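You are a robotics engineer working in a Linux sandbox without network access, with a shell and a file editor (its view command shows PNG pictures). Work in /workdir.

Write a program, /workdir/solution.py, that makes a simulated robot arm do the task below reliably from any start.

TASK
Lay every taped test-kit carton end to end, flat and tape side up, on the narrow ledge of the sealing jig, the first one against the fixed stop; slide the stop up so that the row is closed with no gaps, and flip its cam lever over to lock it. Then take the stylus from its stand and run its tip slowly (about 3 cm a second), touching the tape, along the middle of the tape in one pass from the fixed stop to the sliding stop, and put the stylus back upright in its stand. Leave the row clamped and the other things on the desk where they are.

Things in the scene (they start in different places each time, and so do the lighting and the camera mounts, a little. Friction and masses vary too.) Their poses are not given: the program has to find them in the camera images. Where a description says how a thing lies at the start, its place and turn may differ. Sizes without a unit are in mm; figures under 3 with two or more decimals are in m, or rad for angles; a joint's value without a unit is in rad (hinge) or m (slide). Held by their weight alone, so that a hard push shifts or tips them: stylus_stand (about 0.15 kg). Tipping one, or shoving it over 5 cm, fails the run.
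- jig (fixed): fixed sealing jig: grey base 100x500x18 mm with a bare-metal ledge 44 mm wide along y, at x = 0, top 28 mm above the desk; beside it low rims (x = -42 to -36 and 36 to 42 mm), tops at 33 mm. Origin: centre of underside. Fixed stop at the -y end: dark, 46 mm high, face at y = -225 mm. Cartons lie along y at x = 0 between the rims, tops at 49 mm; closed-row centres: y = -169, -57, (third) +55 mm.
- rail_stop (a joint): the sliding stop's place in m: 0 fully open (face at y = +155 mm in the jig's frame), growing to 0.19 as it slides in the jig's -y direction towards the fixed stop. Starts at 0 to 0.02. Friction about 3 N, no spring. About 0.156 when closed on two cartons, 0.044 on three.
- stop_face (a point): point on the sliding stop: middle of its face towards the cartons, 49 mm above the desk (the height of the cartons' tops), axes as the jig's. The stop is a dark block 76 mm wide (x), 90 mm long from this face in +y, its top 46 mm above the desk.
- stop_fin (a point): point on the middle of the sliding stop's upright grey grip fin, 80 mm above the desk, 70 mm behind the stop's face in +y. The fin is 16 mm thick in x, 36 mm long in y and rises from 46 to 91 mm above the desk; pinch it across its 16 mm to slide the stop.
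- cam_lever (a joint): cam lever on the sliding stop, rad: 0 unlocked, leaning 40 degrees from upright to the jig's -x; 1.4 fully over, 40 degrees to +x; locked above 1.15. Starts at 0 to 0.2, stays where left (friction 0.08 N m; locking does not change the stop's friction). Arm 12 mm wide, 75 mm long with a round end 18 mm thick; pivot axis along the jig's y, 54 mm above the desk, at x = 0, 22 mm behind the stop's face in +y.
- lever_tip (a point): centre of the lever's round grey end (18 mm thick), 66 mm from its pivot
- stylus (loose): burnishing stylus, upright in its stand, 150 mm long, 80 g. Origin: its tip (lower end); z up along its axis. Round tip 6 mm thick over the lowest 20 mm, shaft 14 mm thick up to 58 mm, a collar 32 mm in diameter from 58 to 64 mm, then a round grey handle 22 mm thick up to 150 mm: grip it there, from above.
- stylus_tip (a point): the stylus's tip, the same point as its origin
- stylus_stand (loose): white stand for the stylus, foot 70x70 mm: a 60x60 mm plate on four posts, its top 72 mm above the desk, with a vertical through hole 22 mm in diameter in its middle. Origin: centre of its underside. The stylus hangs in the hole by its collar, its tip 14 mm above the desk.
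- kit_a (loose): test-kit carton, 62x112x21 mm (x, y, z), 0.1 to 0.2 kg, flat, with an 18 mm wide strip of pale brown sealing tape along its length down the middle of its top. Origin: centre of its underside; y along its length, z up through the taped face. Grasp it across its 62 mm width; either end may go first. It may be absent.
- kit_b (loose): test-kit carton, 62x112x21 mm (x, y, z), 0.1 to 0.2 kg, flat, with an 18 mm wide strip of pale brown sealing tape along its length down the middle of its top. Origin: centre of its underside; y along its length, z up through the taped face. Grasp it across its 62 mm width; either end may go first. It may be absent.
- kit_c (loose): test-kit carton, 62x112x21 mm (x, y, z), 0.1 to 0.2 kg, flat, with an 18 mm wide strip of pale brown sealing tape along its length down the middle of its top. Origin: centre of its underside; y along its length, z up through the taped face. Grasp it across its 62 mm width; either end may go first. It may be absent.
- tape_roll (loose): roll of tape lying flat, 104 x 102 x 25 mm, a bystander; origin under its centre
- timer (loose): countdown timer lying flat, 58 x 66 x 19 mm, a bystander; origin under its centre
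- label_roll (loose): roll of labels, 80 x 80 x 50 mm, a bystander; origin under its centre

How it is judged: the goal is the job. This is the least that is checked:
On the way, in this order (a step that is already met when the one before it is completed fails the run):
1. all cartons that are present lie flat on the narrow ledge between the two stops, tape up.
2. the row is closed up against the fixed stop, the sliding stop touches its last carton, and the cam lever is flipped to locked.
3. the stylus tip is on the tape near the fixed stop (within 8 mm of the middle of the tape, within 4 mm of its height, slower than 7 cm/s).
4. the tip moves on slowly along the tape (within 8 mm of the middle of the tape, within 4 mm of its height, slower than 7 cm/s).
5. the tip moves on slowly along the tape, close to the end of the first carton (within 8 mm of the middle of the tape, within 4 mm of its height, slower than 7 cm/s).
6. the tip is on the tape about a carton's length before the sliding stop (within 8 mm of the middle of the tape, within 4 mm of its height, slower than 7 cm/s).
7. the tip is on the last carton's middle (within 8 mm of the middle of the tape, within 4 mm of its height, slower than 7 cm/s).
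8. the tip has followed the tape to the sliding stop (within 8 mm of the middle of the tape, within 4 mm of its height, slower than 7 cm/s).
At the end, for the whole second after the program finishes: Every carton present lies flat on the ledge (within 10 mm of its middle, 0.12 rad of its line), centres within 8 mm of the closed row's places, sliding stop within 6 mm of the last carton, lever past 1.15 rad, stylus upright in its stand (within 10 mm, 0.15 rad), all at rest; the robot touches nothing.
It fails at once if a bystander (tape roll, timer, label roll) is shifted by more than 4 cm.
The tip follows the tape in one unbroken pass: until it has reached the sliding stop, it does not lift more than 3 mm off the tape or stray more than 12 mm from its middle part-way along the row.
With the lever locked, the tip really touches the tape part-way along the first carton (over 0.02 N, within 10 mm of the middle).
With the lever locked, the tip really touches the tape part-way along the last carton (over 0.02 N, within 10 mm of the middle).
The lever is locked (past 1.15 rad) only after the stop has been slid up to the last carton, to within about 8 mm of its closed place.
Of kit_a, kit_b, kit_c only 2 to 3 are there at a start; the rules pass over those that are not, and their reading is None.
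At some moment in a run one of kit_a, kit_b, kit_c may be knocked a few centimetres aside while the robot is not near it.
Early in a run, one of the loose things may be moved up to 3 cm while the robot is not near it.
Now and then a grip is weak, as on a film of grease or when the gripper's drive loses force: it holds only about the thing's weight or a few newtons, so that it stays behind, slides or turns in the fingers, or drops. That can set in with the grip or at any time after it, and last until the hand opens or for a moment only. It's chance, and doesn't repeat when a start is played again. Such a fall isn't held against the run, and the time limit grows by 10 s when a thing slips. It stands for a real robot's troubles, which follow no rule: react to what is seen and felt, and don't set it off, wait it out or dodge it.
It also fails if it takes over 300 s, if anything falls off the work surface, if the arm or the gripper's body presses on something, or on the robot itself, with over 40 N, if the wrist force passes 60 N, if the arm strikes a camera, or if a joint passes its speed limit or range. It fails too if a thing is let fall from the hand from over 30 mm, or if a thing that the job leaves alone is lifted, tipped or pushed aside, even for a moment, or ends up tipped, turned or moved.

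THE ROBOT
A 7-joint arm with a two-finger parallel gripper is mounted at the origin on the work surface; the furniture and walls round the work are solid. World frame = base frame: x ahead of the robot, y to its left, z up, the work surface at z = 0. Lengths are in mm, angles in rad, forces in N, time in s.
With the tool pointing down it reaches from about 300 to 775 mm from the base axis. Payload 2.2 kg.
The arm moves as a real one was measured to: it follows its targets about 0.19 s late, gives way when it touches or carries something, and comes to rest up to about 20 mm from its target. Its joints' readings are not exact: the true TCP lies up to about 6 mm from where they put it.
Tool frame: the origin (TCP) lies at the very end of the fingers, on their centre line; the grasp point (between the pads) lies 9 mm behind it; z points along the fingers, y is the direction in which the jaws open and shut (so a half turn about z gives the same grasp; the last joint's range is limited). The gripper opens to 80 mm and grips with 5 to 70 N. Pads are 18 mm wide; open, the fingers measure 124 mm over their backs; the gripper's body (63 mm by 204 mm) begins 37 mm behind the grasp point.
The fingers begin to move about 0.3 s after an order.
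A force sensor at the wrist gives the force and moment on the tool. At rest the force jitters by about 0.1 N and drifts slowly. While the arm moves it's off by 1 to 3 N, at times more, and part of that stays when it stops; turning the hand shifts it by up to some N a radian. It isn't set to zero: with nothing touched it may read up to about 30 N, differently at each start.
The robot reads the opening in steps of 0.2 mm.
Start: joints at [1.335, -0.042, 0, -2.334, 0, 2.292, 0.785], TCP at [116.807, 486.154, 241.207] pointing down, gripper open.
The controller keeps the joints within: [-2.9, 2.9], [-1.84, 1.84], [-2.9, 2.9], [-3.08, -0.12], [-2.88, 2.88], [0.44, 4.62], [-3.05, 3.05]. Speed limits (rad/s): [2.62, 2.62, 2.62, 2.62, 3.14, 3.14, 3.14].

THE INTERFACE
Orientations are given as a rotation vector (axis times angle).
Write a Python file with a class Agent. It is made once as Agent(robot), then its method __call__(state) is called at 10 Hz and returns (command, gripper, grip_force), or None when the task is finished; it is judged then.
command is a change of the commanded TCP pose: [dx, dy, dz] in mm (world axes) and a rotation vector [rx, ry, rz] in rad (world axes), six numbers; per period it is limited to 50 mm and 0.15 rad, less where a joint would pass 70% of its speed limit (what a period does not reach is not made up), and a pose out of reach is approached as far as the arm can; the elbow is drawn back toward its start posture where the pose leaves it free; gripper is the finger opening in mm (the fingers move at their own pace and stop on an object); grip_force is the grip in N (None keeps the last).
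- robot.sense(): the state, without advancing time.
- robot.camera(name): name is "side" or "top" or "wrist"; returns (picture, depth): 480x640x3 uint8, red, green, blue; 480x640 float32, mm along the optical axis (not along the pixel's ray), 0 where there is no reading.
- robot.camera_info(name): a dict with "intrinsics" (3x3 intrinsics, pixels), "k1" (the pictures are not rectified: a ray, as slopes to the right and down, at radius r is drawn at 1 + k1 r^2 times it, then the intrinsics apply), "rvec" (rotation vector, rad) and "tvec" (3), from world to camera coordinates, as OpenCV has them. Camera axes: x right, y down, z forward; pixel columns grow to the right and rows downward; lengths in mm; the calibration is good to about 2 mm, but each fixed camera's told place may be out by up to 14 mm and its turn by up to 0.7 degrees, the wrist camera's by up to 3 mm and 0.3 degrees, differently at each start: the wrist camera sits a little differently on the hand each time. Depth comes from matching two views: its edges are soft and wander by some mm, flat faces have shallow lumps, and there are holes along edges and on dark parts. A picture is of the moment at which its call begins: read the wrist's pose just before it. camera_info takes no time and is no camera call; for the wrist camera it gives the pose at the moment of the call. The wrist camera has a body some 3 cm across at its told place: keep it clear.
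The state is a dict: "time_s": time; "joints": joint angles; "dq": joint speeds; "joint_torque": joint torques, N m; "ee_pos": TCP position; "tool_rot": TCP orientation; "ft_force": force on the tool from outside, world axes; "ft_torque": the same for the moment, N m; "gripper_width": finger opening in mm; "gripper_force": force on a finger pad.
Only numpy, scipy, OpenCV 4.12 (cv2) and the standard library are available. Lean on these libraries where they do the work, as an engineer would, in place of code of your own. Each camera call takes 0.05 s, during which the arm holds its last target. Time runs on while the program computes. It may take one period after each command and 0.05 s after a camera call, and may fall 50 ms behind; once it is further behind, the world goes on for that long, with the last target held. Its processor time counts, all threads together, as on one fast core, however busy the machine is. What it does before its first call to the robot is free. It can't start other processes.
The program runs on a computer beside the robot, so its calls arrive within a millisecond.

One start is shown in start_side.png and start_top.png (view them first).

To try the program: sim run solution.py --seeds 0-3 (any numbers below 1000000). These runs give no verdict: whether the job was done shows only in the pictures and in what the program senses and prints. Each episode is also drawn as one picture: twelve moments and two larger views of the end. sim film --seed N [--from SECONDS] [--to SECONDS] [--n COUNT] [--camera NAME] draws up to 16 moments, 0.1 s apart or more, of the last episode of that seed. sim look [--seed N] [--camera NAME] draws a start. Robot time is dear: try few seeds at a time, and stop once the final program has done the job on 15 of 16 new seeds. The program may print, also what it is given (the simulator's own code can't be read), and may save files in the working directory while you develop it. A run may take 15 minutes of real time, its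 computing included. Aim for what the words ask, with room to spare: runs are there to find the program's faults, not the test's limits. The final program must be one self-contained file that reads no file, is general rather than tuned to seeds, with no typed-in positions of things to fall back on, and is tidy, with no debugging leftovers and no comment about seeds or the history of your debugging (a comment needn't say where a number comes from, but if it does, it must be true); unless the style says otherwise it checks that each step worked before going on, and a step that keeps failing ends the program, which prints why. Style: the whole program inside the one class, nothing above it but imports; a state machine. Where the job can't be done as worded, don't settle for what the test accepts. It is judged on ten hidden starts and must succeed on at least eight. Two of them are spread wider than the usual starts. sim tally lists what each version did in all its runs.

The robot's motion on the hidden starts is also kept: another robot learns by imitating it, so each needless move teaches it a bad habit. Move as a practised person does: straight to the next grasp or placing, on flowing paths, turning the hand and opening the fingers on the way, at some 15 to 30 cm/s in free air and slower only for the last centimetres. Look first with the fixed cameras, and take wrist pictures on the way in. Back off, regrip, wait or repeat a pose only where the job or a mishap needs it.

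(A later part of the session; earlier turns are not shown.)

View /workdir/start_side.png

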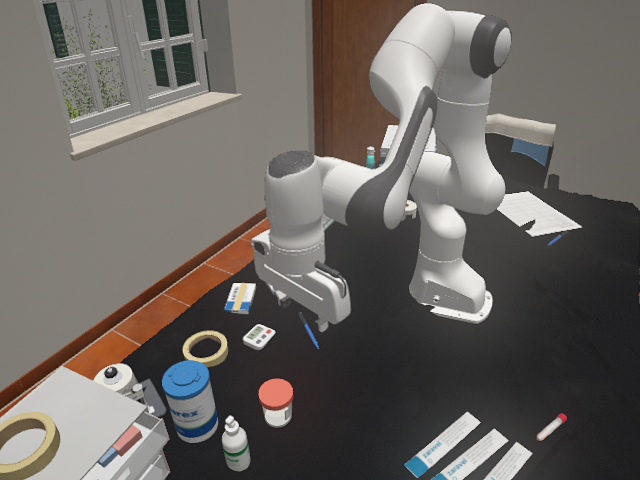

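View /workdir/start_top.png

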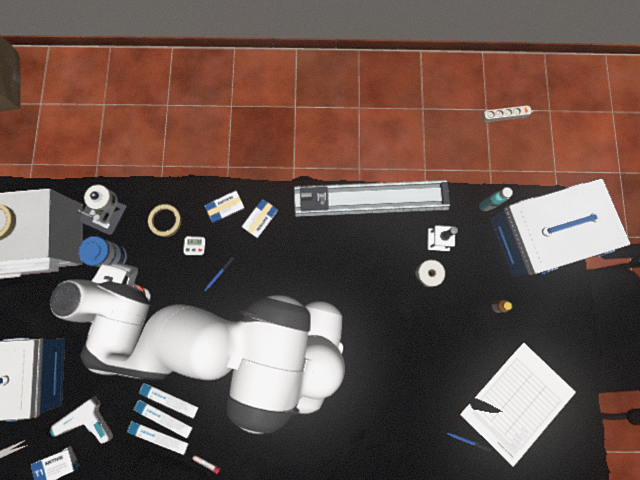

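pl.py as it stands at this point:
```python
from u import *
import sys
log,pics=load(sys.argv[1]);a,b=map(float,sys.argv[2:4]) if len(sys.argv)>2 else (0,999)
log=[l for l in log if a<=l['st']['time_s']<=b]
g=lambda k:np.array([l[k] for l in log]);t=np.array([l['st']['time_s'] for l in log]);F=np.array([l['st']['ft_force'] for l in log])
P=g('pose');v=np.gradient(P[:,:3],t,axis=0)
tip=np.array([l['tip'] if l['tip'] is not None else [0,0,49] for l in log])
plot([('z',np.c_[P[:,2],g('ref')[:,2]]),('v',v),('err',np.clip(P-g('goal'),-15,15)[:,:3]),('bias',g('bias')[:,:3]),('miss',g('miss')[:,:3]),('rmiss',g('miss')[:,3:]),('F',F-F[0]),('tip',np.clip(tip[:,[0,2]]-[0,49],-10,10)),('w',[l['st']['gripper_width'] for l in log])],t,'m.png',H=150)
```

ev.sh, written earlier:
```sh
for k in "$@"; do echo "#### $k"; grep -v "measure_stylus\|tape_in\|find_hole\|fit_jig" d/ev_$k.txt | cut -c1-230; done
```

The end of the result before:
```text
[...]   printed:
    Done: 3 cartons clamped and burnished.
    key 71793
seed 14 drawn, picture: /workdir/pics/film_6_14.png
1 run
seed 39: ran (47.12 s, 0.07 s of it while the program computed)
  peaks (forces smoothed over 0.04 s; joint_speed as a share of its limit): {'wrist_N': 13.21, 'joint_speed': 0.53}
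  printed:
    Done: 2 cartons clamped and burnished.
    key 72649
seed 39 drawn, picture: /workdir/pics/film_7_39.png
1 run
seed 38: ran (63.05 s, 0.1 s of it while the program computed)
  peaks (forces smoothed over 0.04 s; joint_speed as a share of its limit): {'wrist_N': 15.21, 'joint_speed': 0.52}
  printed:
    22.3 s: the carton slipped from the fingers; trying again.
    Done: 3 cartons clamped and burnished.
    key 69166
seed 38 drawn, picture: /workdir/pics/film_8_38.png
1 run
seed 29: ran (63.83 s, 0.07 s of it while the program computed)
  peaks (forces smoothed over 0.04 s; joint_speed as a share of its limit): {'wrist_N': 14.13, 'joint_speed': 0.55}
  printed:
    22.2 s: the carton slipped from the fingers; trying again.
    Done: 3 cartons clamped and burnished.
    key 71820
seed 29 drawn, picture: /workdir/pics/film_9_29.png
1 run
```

```bash
cd /workdir; sh ev.sh 71793 69166 | grep -v "find_in\|measure_carton"; sh ev.sh 72649 71820 | grep "==\|choose\|survey\|False"; python3 pl.py 69166 15 32
```

View /workdir/m.png

View /workdir/pics/film_8_38.png

```text
#### 71793
0.00 == start pose [116.76 485.78 238.28   1.33] err [0. 0. 0.] row_end -225.0
   0.00 #0 survey 213ms ([(([-26.03, 313.79,  21.  ]), (3.07)), (([  0.7 , 496.38,  21.  ]), (1.73)), (([-102.5 ,  475.53,   21.  ]), (1.51))], [], ([-192.08, -111.32]), 3, ([ 479.72, -164.63,    0.  ,    0.07]))
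   0.00 #1 calibrate_mount 4ms [ 0.69 -0.93  0.02]
0.00 == pick_carton pose [116.76 485.78 238.28   1.33] err [0. 0. 0.] row_end -225.0
   0.00 #1 choose_grasp 3ms (([ 3.13, 20.  ,  0.  , 78.  ]), ([10.42, 78.1 ]), (7.49))
   0.00 #1 choose_grasp 0ms (([ 1.8,  0. ,  0. , 78. ]), ([11.95, 81.03]), (0.48))
   0.00 #1 choose_grasp 4ms (([ 1.58,  0.  ,  0.  , 78.  ]), ([11.24, 81.03]), (0.18))
   0.00 #1 travel 0ms (17, ([346.04, 303.09,  54.  ,   1.58,   0.  ,   0.  ]))
   1.42 #2 choose_grasp 0ms (([ 1.56,  0.  ,  0.  , 78.  ]), ([14.18, 81.03]), (0.25))
   1.77 #3 choose_grasp 0ms (([ 1.56,  0.  ,  0.  , 78.  ]), ([14.55, 81.03]), (0.24))
   3.22 #4 survey 89ms ([(([-26.02, 313.91,  21.  ]), (3.06))], [], ([-192.22, -112.44]), 3, ([ 479.72, -164.63,    0.  ,    0.07]))
3.22 == carry_carton pose [354.59 286.06   9.69   1.55] err [ 0.81  0.4  -0.6 ] row_end -225.0
   3.22 #4 travel 35ms (31, ([ 498.96, -335.96,   59.  ,    1.64,    0.  ,    0.  ]))
6.52 == lay_carton pose [ 493.4  -351.55   61.79    1.62] err [1.9  0.35 1.07] row_end -225.0
7.82 == find_carton pose [ 492.64 -357.52   38.45    1.62] err [0.73 1.87 1.23] row_end -113.0
   7.82 #9 survey 63ms ([(([-27.6 , 313.91,  21.  ]), (3.07)), (([  0.76, 496.4 ,  21.  ]), (1.73))], [], ([-192.22, -112.44]), 3, ([ 479.72, -164.63,    0.  ,    0.07]))
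7.82 == pick_carton pose [ 492.64 -357.52   38.45    1.62] err [0.73 1.87 1.23] row_end -113.0
   7.82 #9 choose_grasp 0ms (([ 3.12, 20.  ,  0.  , 78.  ]), ([10.43, 89.  ]), (7.49))
   7.82 #9 choose_grasp 0ms (([ 1.79,  0.  ,  0.  , 78.  ]), ([100.  ,  82.89]), (0.48))
   7.82 #9 travel 23ms (32, ([456.49, 308.41,  56.16,   1.79,   0.  ,   0.  ]))
   10.57 #10 choose_grasp 4ms (([ 1.8,  0. ,  0. , 78. ]), ([100.  ,  82.89]), (0.51))
   10.82 #11 choose_grasp 0ms (([ 1.8,  0. ,  0. , 78. ]), ([100.  ,  82.89]), (0.52))
   12.37 #12 survey 75ms ([], [([   0.5 , -167.06,   49.  ])], ([-192.66, -113.79]), 3, ([ 479.72, -164.63,    0.  ,    0.07]))
12.37 == carry_carton pose [457.3  313.72   9.94   1.79] err [-0.03  0.2  -0.36] row_end -113.0
   12.37 #12 travel 39ms (28, ([ 485.34, -239.23,   61.16,    1.62,    0.  ,   -0.  ]))
15.27 == lay_carton pose [ 485.4  -241.     61.35    1.62] err [-0.87 -1.08  0.85] row_end -113.0
16.57 == find_carton pose [ 487.79 -244.61   38.57    1.62] err [1.12 2.8  1.57] row_end -0.8
   16.57 #16 survey 63ms ([(([-26.02, 313.91,  21.  ]), (3.06))], [], ([-192.66, -113.79]), 3, ([ 479.72, -164.63,    0.  ,    0.07]))
16.57 == pick_carton pose [ 487.79 -244.61   38.57    1.62] err [1.12 2.8  1.57] row_end -0.8
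   16.57 #16 choose_grasp 3ms (([ -0.03, -20.  ,   0.  ,  78.  ]), ([10.48, 16.8 ]), (7.97))
   16.57 #16 travel 19ms (24, ([420.61, 125.43,  55.81,  -0.03,   0.  ,  -0.  ]))
   18.42 #17 choose_grasp 3ms (([ -0.03, -20.  ,   0.  ,  78.  ]), ([ 5.24, 16.8 ]), (9.86))
   18.67 #18 choose_grasp 4ms (([ -0.03, -20.  ,   0.  ,  78.  ]), ([ 4.85, 16.8 ]), (10.82))
   20.32 #19 survey 67ms ([], [([   0.41, -167.04,   49.  ]), ([  1.01, -55.04,  49.  ])], ([-191.35, -114.22]), 3, ([ 479.72, -164.63,    0.  ,    0.07]))
20.32 == carry_carton pose [418.68 129.44   9.6   -0.02] err [ 0.01 -0.06 -0.44] row_end -0.8
   20.32 #19 travel 19ms (26, ([ 481.24, -147.12,   60.81,    1.62,   -0.  ,    0.  ]))
23.02 == lay_carton pose [ 480.04 -145.48   65.64    1.6 ] err [-1.58  1.45  5.57] row_end -0.8
24.32 == grip_fin pose [ 483.13 -151.04   37.97    1.62] err [1.09 3.58 1.4 ] row_end 112.0
   24.32 #22 travel 10ms (16, ([471.99,  30.44, 104.49,   1.62,   0.  ,  -0.  ]))
   25.42 #23 measure_stop 4ms (True, ([139.33]))
   25.67 #24 measure_stop 2ms (True, ([140.34]))
27.12 == slide_stop pose [473.28  25.52  72.95   1.62] err [ 0.71 -0.28 -1.39] row_end 112.0
   28.42 #25 measure_stop 4ms (True, ([114.33]))
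28.42 == flip_lever pose [474.65  -1.67  72.94   1.63] err [0. 0. 0.] row_end 112.0
   32.87 #26 lever_angle 3ms 1.38
32.87 == pick_stylus pose [548.66 -53.17 118.18   1.62] err [ 10.4   -2.02 -32.83] row_end 112.0
   32.87 #26 travel 15ms (23, ([ 298.87, -311.45,  187.33,    1.62,    0.  ,    0.  ]))
   34.72 #27 find_stylus 7ms None
   34.97 #28 find_stylus 7ms [ 295.95 -311.13  164.96]
   35.42 #29 find_stylus 7ms [ 295.91 -311.16  165.15]
37.07 == draw_stylus pose [ 295.68 -310.62  132.46    1.63] err [-0.23  0.54 -0.69] row_end 112.0
38.17 == touch_tape pose [ 295.99 -311.21  196.57    1.62] err [  0.09  -0.05 -14.58] row_end 112.0
40.82 == burnish pose [ 492.47 -405.51  167.63    1.62] err [-0.67 -0.57  1.44] row_end 112.0
52.57 == return_stylus pose [479.13 -77.94 167.07   1.62] err [0. 0. 0.] row_end 112.0
56.72 == finish pose [ 296.12 -310.99  132.31    1.62] err [ 0.19 -0.32 -0.65] row_end 112.0
   57.32 #49 find_stylus 11ms [ 295.04 -311.46  165.05]
#### 69166
0.00 == start pose [116.72 485.78 238.27   1.33] err [0. 0. 0.] row_end -225.0
   0.00 #0 survey 180ms ([(([-20.48, 571.06,  21.  ]), (3.1)), (([-44.59, 349.44,  21.  ]), (0.34)), (([-105.8 ,  461.53,   21.  ]), (2.26))], [], ([-133.99,  -91.75]), 3, ([ 478.51, -188.87,    0.  ,    0.02]))
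   0.00 #1 calibrate_mount 0ms [ 0.72 -0.68  0.53]
0.00 == pick_carton pose [116.72 485.78 238.27   1.33] err [0. 0. 0.] row_end -225.0
   0.00 #1 choose_grasp 4ms (([ 3.12,  0.  ,  0.  , 78.  ]), ([ 5.77, 40.32]), (5.15))
   0.00 #1 choose_grasp 0ms (([ 0.36,  0.  ,  0.  , 78.  ]), ([10.55, 40.32]), (3.71))
   0.00 #1 choose_grasp 0ms (([ 2.29,  0.  ,  0.  , 78.  ]), ([100.  ,  40.32]), (2.08))
   0.00 #1 travel 4ms (18, ([362.64, 270.24,  54.  ,   2.29,   0.  ,   0.  ]))
   1.50 #2 choose_grasp 0ms (([ 2.31,  0.  ,  0.  , 78.  ]), ([100.  ,  40.32]), (2.14))
   1.75 #3 choose_grasp 0ms (([ 2.31,  0.  ,  0.  , 78.  ]), ([100.  ,  40.32]), (2.15))
   3.30 #4 survey 62ms ([(([-20.48, 571.06,  21.  ]), (3.1)), (([-44.59, 349.44,  21.  ]), (0.34))], [], ([-134.31,  -93.36]), 3, ([ 478.51, -188.87,    0.  ,    0.02]))
3.30 == carry_carton pose [363.47 266.72   9.77   2.31] err [ 0.55 -0.41 -0.62] row_end -225.0
   3.30 #4 travel 35ms (33, ([ 482.94, -346.64,   59.  ,    1.59,    0.  ,    0.  ]))
6.65 == lay_carton pose [ 479.51 -361.24   70.56    1.58] err [-0.06 -0.03  9.6 ] row_end -225.0
7.95 == find_carton pose [ 481.13 -366.1    38.8     1.58] err [1.45 2.61 1.35] row_end -113.0
   7.95 #9 survey 60ms ([(([  3.21, 560.36,  21.  ]), (3.08)), (([-44.53, 349.27,  21.  ]), (0.35))], [], ([-134.31,  -93.36]), 3, ([ 478.51, -188.87,    0.  ,    0.02]))
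7.95 == pick_carton pose [ 481.13 -366.1    38.8     1.58] err [1.45 2.61 1.35] row_end -113.0
   7.95 #9 choose_grasp 4ms (([ 3.1,  0. ,  0. , 78. ]), ([12.81, 21.98]), (4.54))
   7.95 #9 choose_grasp 0ms (([ 0.36,  0.  ,  0.  , 78.  ]), ([10.36, 21.98]), (3.67))
   7.95 #9 travel 19ms (27, ([427.06, 153.54,  56.34,   0.36,   0.  ,   0.  ]))
   10.20 #10 choose_grasp 3ms (([ 0.35,  0.  ,  0.  , 78.  ]), ([12.63, 21.98]), (3.71))
   10.45 #11 choose_grasp 0ms (([ 0.35,  0.  ,  0.  , 78.  ]), ([12.83, 21.98]), (3.71))
   12.20 #12 survey 76ms ([(([  3.19, 560.72,  21.  ]), (3.1))], [([   0.42, -165.56,   49.  ])], ([-134.3 ,  -90.35]), 3, ([ 478.51, -188.87,    0.  ,    0.02]))
12.20 == carry_carton pose [425.14 155.75   9.69   0.35] err [-0.05  0.28 -0.55] row_end -113.0
   12.20 #12 travel 27ms (24, ([ 477.72, -246.98,   61.34,    1.59,   -0.  ,    0.  ]))
14.70 == lay_carton pose [ 476.95 -248.84   62.03    1.58] err [-1.28 -1.37  1.58] row_end -113.0
16.00 == find_carton pose [ 479.87 -251.2    38.53    1.59] err [1.53 3.79 1.57] row_end 0.2
   16.00 #16 survey 62ms ([(([  3.18, 560.3 ,  21.  ]), (3.1))], [], ([-134.3 ,  -90.35]), 3, ([ 478.51, -188.87,    0.  ,    0.02]))
16.00 == pick_carton pose [ 479.87 -251.2    38.53    1.59] err [1.53 3.79 1.57] row_end 0.2
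   16.00 #16 choose_grasp 4ms (([  3.11, -20.  ,   0.  ,  78.  ]), ([18.14, 15.8 ]), (7.58))
   16.00 #16 travel 27ms (31, ([491.97, 364.7 ,  55.83,   3.11,   0.  ,  -0.  ]))
   18.65 #17 choose_grasp 4ms (([  3.1, -20. ,   0. ,  78. ]), ([16.79, 15.8 ]), (7.55))
   18.90 #18 choose_grasp 3ms (([  3.1, -20. ,   0. ,  78. ]), ([18.79, 15.8 ]), (7.55))
   20.45 #19 survey 67ms ([], [([   0.23, -165.48,   49.  ]), ([  1.06, -53.49,  49.  ])], ([-134.38,  -90.98]), 3, ([ 478.51, -188.87,    0.  ,    0.02]))
20.45 == carry_carton pose [491.52 367.06   9.94   3.1 ] err [ 0.1  -0.02 -0.58] row_end 0.2
   20.45 #19 travel 31ms (31, ([ 476.69, -153.81,   60.83,    1.59,    0.  ,    0.  ]))
20.90 == carton_lost pose [493.59 363.02  39.46   3.09] err [ 16.89 516.84 -21.37] row_end 0.2
   22.30 #20 survey 73ms ([], [([   0.23, -165.52,   49.  ]), ([  1.06, -53.53,  49.  ])], ([-134.34,  -91.45]), 3, ([ 478.51, -188.87,    0.  ,    0.02]))
22.30 == pick_carton pose [493.36 357.78 100.11   3.07] err [ 2.26  2.13 -9.89] row_end 0.2
   22.30 #21 choose_grasp 3ms (([  3.1, -20. ,   0. ,  78. ]), ([100. ,  15.8]), (7.55))
   22.30 #21 travel 3ms (14, ([491.61, 366.42,  55.66,   3.1 ,  -0.  ,   0.  ]))
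   22.30 #22 choose_grasp 0ms (([  3.1, -20. ,   0. ,  78. ]), ([17.98, 15.8 ]), (7.55))
   23.55 #23 choose_grasp 0ms (([  3.1, -20. ,   0. ,  78. ]), ([17.57, 15.8 ]), (7.55))
   25.00 #24 survey 72ms ([], [([   0.23, -165.48,   49.  ]), ([  1.06, -53.49,  49.  ])], ([-133.92,  -91.85]), 3, ([ 478.51, -188.87,    0.  ,    0.02]))
25.00 == carry_carton pose [492.2  366.4   10.41   3.1 ] err [ 0.67 -0.48 -0.45] row_end 0.2
   25.00 #24 travel 31ms (31, ([ 476.69, -153.81,   60.83,    1.59,    0.  ,    0.  ]))
28.10 == lay_carton pose [ 476.75 -154.51   70.6     1.59] err [ 0.14  0.92 10.09] row_end 0.2
29.50 == grip_fin pose [ 478.25 -160.15   38.33    1.59] err [1.5  3.98 1.32] row_end 112.4
   29.50 #27 travel 10ms (16, ([473.75,  22.97, 104.79,   1.59,  -0.  ,   0.  ]))
   30.60 #28 measure_stop 0ms (True, ([137.8]))
   30.85 #29 measure_stop 4ms (True, ([138.67]))
32.30 == slide_stop pose [474.63  17.91  73.19   1.59] err [ 0.42  1.27 -1.41] row_end 112.4
   33.40 #30 measure_stop 0ms (True, ([115.48]))
33.40 == flip_lever pose [475.02  -6.35  73.22   1.59] err [0. 0. 0.] row_end 112.4
   37.85 #31 lever_angle 4ms 1.35
37.85 == pick_stylus pose [547.31 -62.88 118.43   1.59] err [ 10.4   -1.79 -32.86] row_end 112.4
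   37.85 #31 travel 7ms (21, ([ 344.9 , -288.86,  187.6 ,    1.59,    0.  ,    0.  ]))
   39.50 #32 find_stylus 8ms None
   39.75 #33 find_stylus 8ms [ 345.15 -290.95  165.2 ]
   40.20 #34 find_stylus 11ms [ 344.75 -290.95  165.26]
41.85 == draw_stylus pose [ 344.74 -290.49  132.57    1.59] err [-0.01  0.46 -0.69] row_end 112.4
42.95 == touch_tape pose [ 344.97 -291.17  196.64    1.59] err [  0.22  -0.22 -14.62] row_end 112.4
45.30 == burnish pose [ 480.39 -413.42  167.72    1.59] err [-0.17 -0.54  1.32] row_end 112.4
57.05 == return_stylus pose [476.4  -86.6  167.06   1.59] err [0. 0. 0.] row_end 112.4
60.90 == finish pose [ 346.26 -290.44  132.44    1.59] err [ 0.23 -0.22 -0.7 ] row_end 112.4
   61.50 #54 find_stylus 11ms [ 345.01 -291.26  165.16]
0.00 == start pose [116.7  485.8  238.31   1.34] err [0. 0. 0.] row_end -225.0
   0.00 #0 survey 160ms ([(([-125.62,  557.25,   21.  ]), (2.98)), (([-140.89,  440.01,   21.  ]), (2.34))], [], ([-119.55,  -71.97]), 2, ([ 476.01, -165.04,    0.  ,   -0.03]))
0.00 == pick_carton pose [116.7  485.8  238.31   1.34] err [0. 0. 0.] row_end -225.0
   0.00 #1 choose_grasp 4ms (([ 2.95,  0.  ,  0.  , 78.  ]), ([10.1 , 52.07]), (4.22))
   0.00 #1 choose_grasp 0ms (([ 2.31,  0.  ,  0.  , 78.  ]), ([35.08, 52.07]), (2.3))
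   1.47 #2 choose_grasp 0ms (([ 2.33,  0.  ,  0.  , 78.  ]), ([100.  ,  52.07]), (2.35))
   1.72 #3 choose_grasp 0ms (([ 2.33,  0.  ,  0.  , 78.  ]), ([100.  ,  52.07]), (2.37))
   3.27 #4 survey 78ms ([(([-125.92,  557.43,   21.  ]), (2.98))], [], ([-120.52,  -71.82]), 2, ([ 476.01, -165.04,    0.  ,   -0.03]))
3.27 == carry_carton pose [351.69 273.84  10.11   2.33] err [ 0.71 -0.35 -0.55] row_end -225.0
6.52 == lay_carton pose [ 471.35 -343.3    70.82    1.53] err [ 0.43 -0.66  9.42] row_end -225.0
7.82 == find_carton pose [ 472.21 -348.16   38.96    1.54] err [1.54 1.98 1.07] row_end -113.0
   7.82 #9 survey 66ms ([(([-106.36,  556.69,   21.  ]), (2.98))], [], ([-120.52,  -71.82]), 2, ([ 476.01, -165.04,    0.  ,   -0.03]))
7.82 == pick_carton pose [ 472.21 -348.16   38.96    1.54] err [1.54 1.98 1.07] row_end -113.0
   7.82 #9 choose_grasp 8ms (([ 2.94, 20.  ,  0.  , 78.  ]), ([100.  ,   9.43]), (8.64))
   10.97 #10 choose_grasp 0ms (([ 2.94, 20.  ,  0.  , 78.  ]), ([100.  ,   9.43]), (8.64))
   11.22 #11 choose_grasp 0ms (([ 2.95, 20.  ,  0.  , 78.  ]), ([100.  ,   9.43]), (8.65))
   12.77 #12 survey 73ms ([], [([  -0.72, -170.28,   49.  ])], ([-119.91,  -71.42]), 2, ([ 476.01, -165.04,    0.  ,   -0.03]))
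12.77 == carry_carton pose [369.87 394.55  10.01   2.95] err [ 0.11 -0.12 -0.62] row_end -113.0
15.87 == lay_carton pose [ 475.07 -211.31   62.28    1.53] err [-1.3  -1.44  1.47] row_end -113.0
17.17 == grip_fin pose [ 477.3  -214.34   38.63    1.53] err [1.19 3.02 1.32] row_end -0.5
20.17 == slide_stop pose [486.06  37.76  73.83   1.54] err [ 0.29 -0.41 -1.18] row_end -0.5
22.37 == flip_lever pose [ 481.17 -103.66   73.92    1.54] err [0. 0. 0.] row_end -0.5
26.72 == pick_stylus pose [ 550.48 -159.86  118.63    1.53] err [ 10.22  -1.53 -33.06] row_end -0.5
30.27 == draw_stylus pose [ 355.92 -242.72  132.72    1.54] err [-0.29  0.41 -0.63] row_end -0.5
31.37 == touch_tape pose [ 356.48 -243.    196.78    1.53] err [  0.27   0.13 -14.57] row_end -0.5
33.82 == burnish pose [ 468.72 -395.92  167.9     1.54] err [-0.74 -0.74  0.9 ] row_end -0.5
41.57 == return_stylus pose [ 477.07 -181.38  167.43    1.53] err [0. 0. 0.] row_end -0.5
44.97 == finish pose [ 356.8  -241.85  132.79    1.53] err [ 0.31 -0.38 -0.83] row_end -0.5
0.00 == start pose [116.74 485.8  238.29   1.33] err [0. 0. 0.] row_end -225.0
   0.00 #0 survey 158ms ([(([-55.59, 449.43,  21.  ]), (2.9)), (([-72.61, 349.15,  21.  ]), (2.96)), (([-114.75,  551.16,   21.  ]), (2.61))], [], ([-180.11, -181.24]), 3, ([ 474.7 , -171.22,    0.  ,   -0.03]))
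0.00 == pick_carton pose [116.74 485.8  238.29   1.33] err [0. 0. 0.] row_end -225.0
   0.00 #1 choose_grasp 0ms (([ 2.87,  0.  ,  0.  , 78.  ]), ([10.76, 66.11]), (3.99))
   0.00 #1 choose_grasp 0ms (([ 2.93,  0.  ,  0.  , 78.  ]), ([10.44, 66.11]), (4.17))
   0.00 #1 choose_grasp 3ms (([ 2.58,  0.  ,  0.  , 78.  ]), ([13.5 , 66.11]), (3.11))
   1.38 #2 choose_grasp 0ms (([ 2.6,  0. ,  0. , 78. ]), ([14.32, 66.11]), (3.18))
   1.62 #3 choose_grasp 0ms (([ 2.61,  0.  ,  0.  , 78.  ]), ([12.89, 66.11]), (3.19))
   3.17 #4 survey 69ms ([(([-56.01, 449.53,  21.  ]), (2.9)), (([-71.75, 349.  ,  21.  ]), (2.96))], [], ([-179.91, -181.88]), 3, ([ 474.7 , -171.22,    0.  ,   -0.03]))
3.17 == carry_carton pose [377.86 380.94  10.19   2.6 ] err [ 0.24  0.03 -0.77] row_end -225.0
6.72 == lay_carton pose [ 465.31 -344.06   62.18    1.53] err [3.12 0.13 1.08] row_end -225.0
8.22 == find_carton pose [ 463.01 -349.51   38.82    1.53] err [1.09 2.17 1.21] row_end -113.0
   8.22 #9 survey 58ms ([(([-56.01, 449.53,  21.  ]), (2.9)), (([-72.61, 349.11,  21.  ]), (2.96))], [], ([-179.91, -181.88]), 3, ([ 474.7 , -171.22,    0.  ,   -0.03]))
8.22 == pick_carton pose [ 463.01 -349.51   38.82    1.53] err [1.09 2.17 1.21] row_end -113.0
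   8.22 #9 choose_grasp 0ms (([ 2.86,  0.  ,  0.  , 78.  ]), ([ 10.76, 100.  ]), (3.99))
   8.22 #9 choose_grasp 3ms (([ 2.93,  0.  ,  0.  , 78.  ]), ([ 10.47, 100.  ]), (4.18))
   10.47 #10 choose_grasp 0ms (([ 2.92,  0.  ,  0.  , 78.  ]), ([ 10.02, 100.  ]), (4.15))
   10.72 #11 choose_grasp 0ms (([ 2.93,  0.  ,  0.  , 78.  ]), ([ 10.8, 100. ]), (4.19))
   12.28 #12 survey 76ms ([], [([   0.74, -165.58,   49.  ])], ([-180.9 , -181.86]), 3, ([ 474.7 , -171.22,    0.  ,   -0.03]))
12.28 == carry_carton pose [411.14 177.7    9.99   2.93] err [-0.13  0.01 -0.51] row_end -113.0
14.78 == lay_carton pose [ 465.88 -233.29   62.13    1.53] err [-1.66 -1.77  1.02] row_end -113.0
16.38 == find_carton pose [ 468.52 -235.4    38.76    1.53] err [1.28 3.61 1.15] row_end 0.1
   16.38 #16 survey 76ms ([(([-56.01, 449.53,  21.  ]), (2.9))], [], ([-179.32, -178.98]), 3, ([ 474.7 , -171.22,    0.  ,   -0.03]))
16.38 == pick_carton pose [ 468.52 -235.4    38.76    1.53] err [1.28 3.61 1.15] row_end 0.1
   16.38 #16 choose_grasp 4ms (([  2.86, -20.  ,   0.  ,  78.  ]), ([100.  ,  15.89]), (6.99))
   18.62 #17 choose_grasp 4ms (([  2.85, -20.  ,   0.  ,  78.  ]), ([100.  ,  15.89]), (6.96))
   18.88 #18 choose_grasp 4ms (([  2.86, -20.  ,   0.  ,  78.  ]), ([100.  ,  15.89]), (6.98))
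   20.32 #19 survey 80ms ([], [([   0.77, -166.61,   49.  ]), ([  1.06, -54.61,  49.  ])], ([-179.09, -181.45]), 3, ([ 474.7 , -171.22,    0.  ,   -0.03]))
20.32 == carry_carton pose [452.17 271.13   9.96   2.86] err [ 0.13 -0.46 -0.68] row_end 0.1
20.77 == carton_lost pose [455.28 266.74  40.46   2.84] err [-15.92 404.96 -20.75] row_end 0.1
   22.18 #20 survey 76ms ([], [([   0.65, -166.56,   49.  ]), ([  1.45, -54.56,  49.  ])], ([-179.84, -181.87]), 3, ([ 474.7 , -171.22,    0.  ,   -0.03]))
22.18 == pick_carton pose [455.84 259.63 100.63   2.82] err [ 3.26 -0.58 -9.37] row_end 0.1
   22.18 #21 choose_grasp 4ms (([  2.85, -20.  ,   0.  ,  78.  ]), ([100.  ,  15.89]), (6.97))
   22.18 #22 choose_grasp 0ms (([  2.84, -20.  ,   0.  ,  78.  ]), ([100.  ,  15.89]), (6.94))
   23.43 #23 choose_grasp 4ms (([  2.85, -20.  ,   0.  ,  78.  ]), ([100.  ,  15.89]), (6.94))
   24.88 #24 survey 79ms ([], [([   0.71, -166.56,   49.  ]), ([  1.41, -54.56,  49.  ])], ([-179.44, -181.87]), 3, ([ 474.7 , -171.22,    0.  ,   -0.03]))
24.88 == carry_carton pose [451.93 269.4   10.42   2.85] err [ 0.23  0.1  -0.42] row_end 0.1
27.57 == lay_carton pose [ 470.32 -137.81   71.55    1.54] err [-0.9   0.55 10.55] row_end 0.1
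28.98 == grip_fin pose [ 472.57 -143.2    38.5     1.53] err [1.69 3.76 1.  ] row_end 112.3
31.98 == slide_stop pose [480.01  51.02  74.28   1.53] err [ 0.56  0.24 -0.66] row_end 112.3
33.27 == flip_lever pose [478.23   8.25  74.25   1.53] err [0. 0. 0.] row_end 112.3
37.62 == pick_stylus pose [547.08 -50.05 118.48   1.53] err [ 10.09  -1.14 -33.14] row_end 112.3
42.02 == draw_stylus pose [ 280.57 -352.87  132.55    1.53] err [-0.04  0.62 -0.79] row_end 112.3
43.12 == touch_tape pose [ 280.74 -353.64  196.72    1.53] err [  0.13  -0.15 -14.62] row_end 112.3
45.58 == burnish pose [ 459.43 -395.86  167.58    1.53] err [0.08 0.4  0.73] row_end 112.3
57.33 == return_stylus pose [474.84 -69.67 167.07   1.53] err [0. 0. 0.] row_end 112.3
61.67 == finish pose [ 281.47 -352.56  132.52    1.53] err [ 0.15 -0.29 -0.77] row_end 112.3
```

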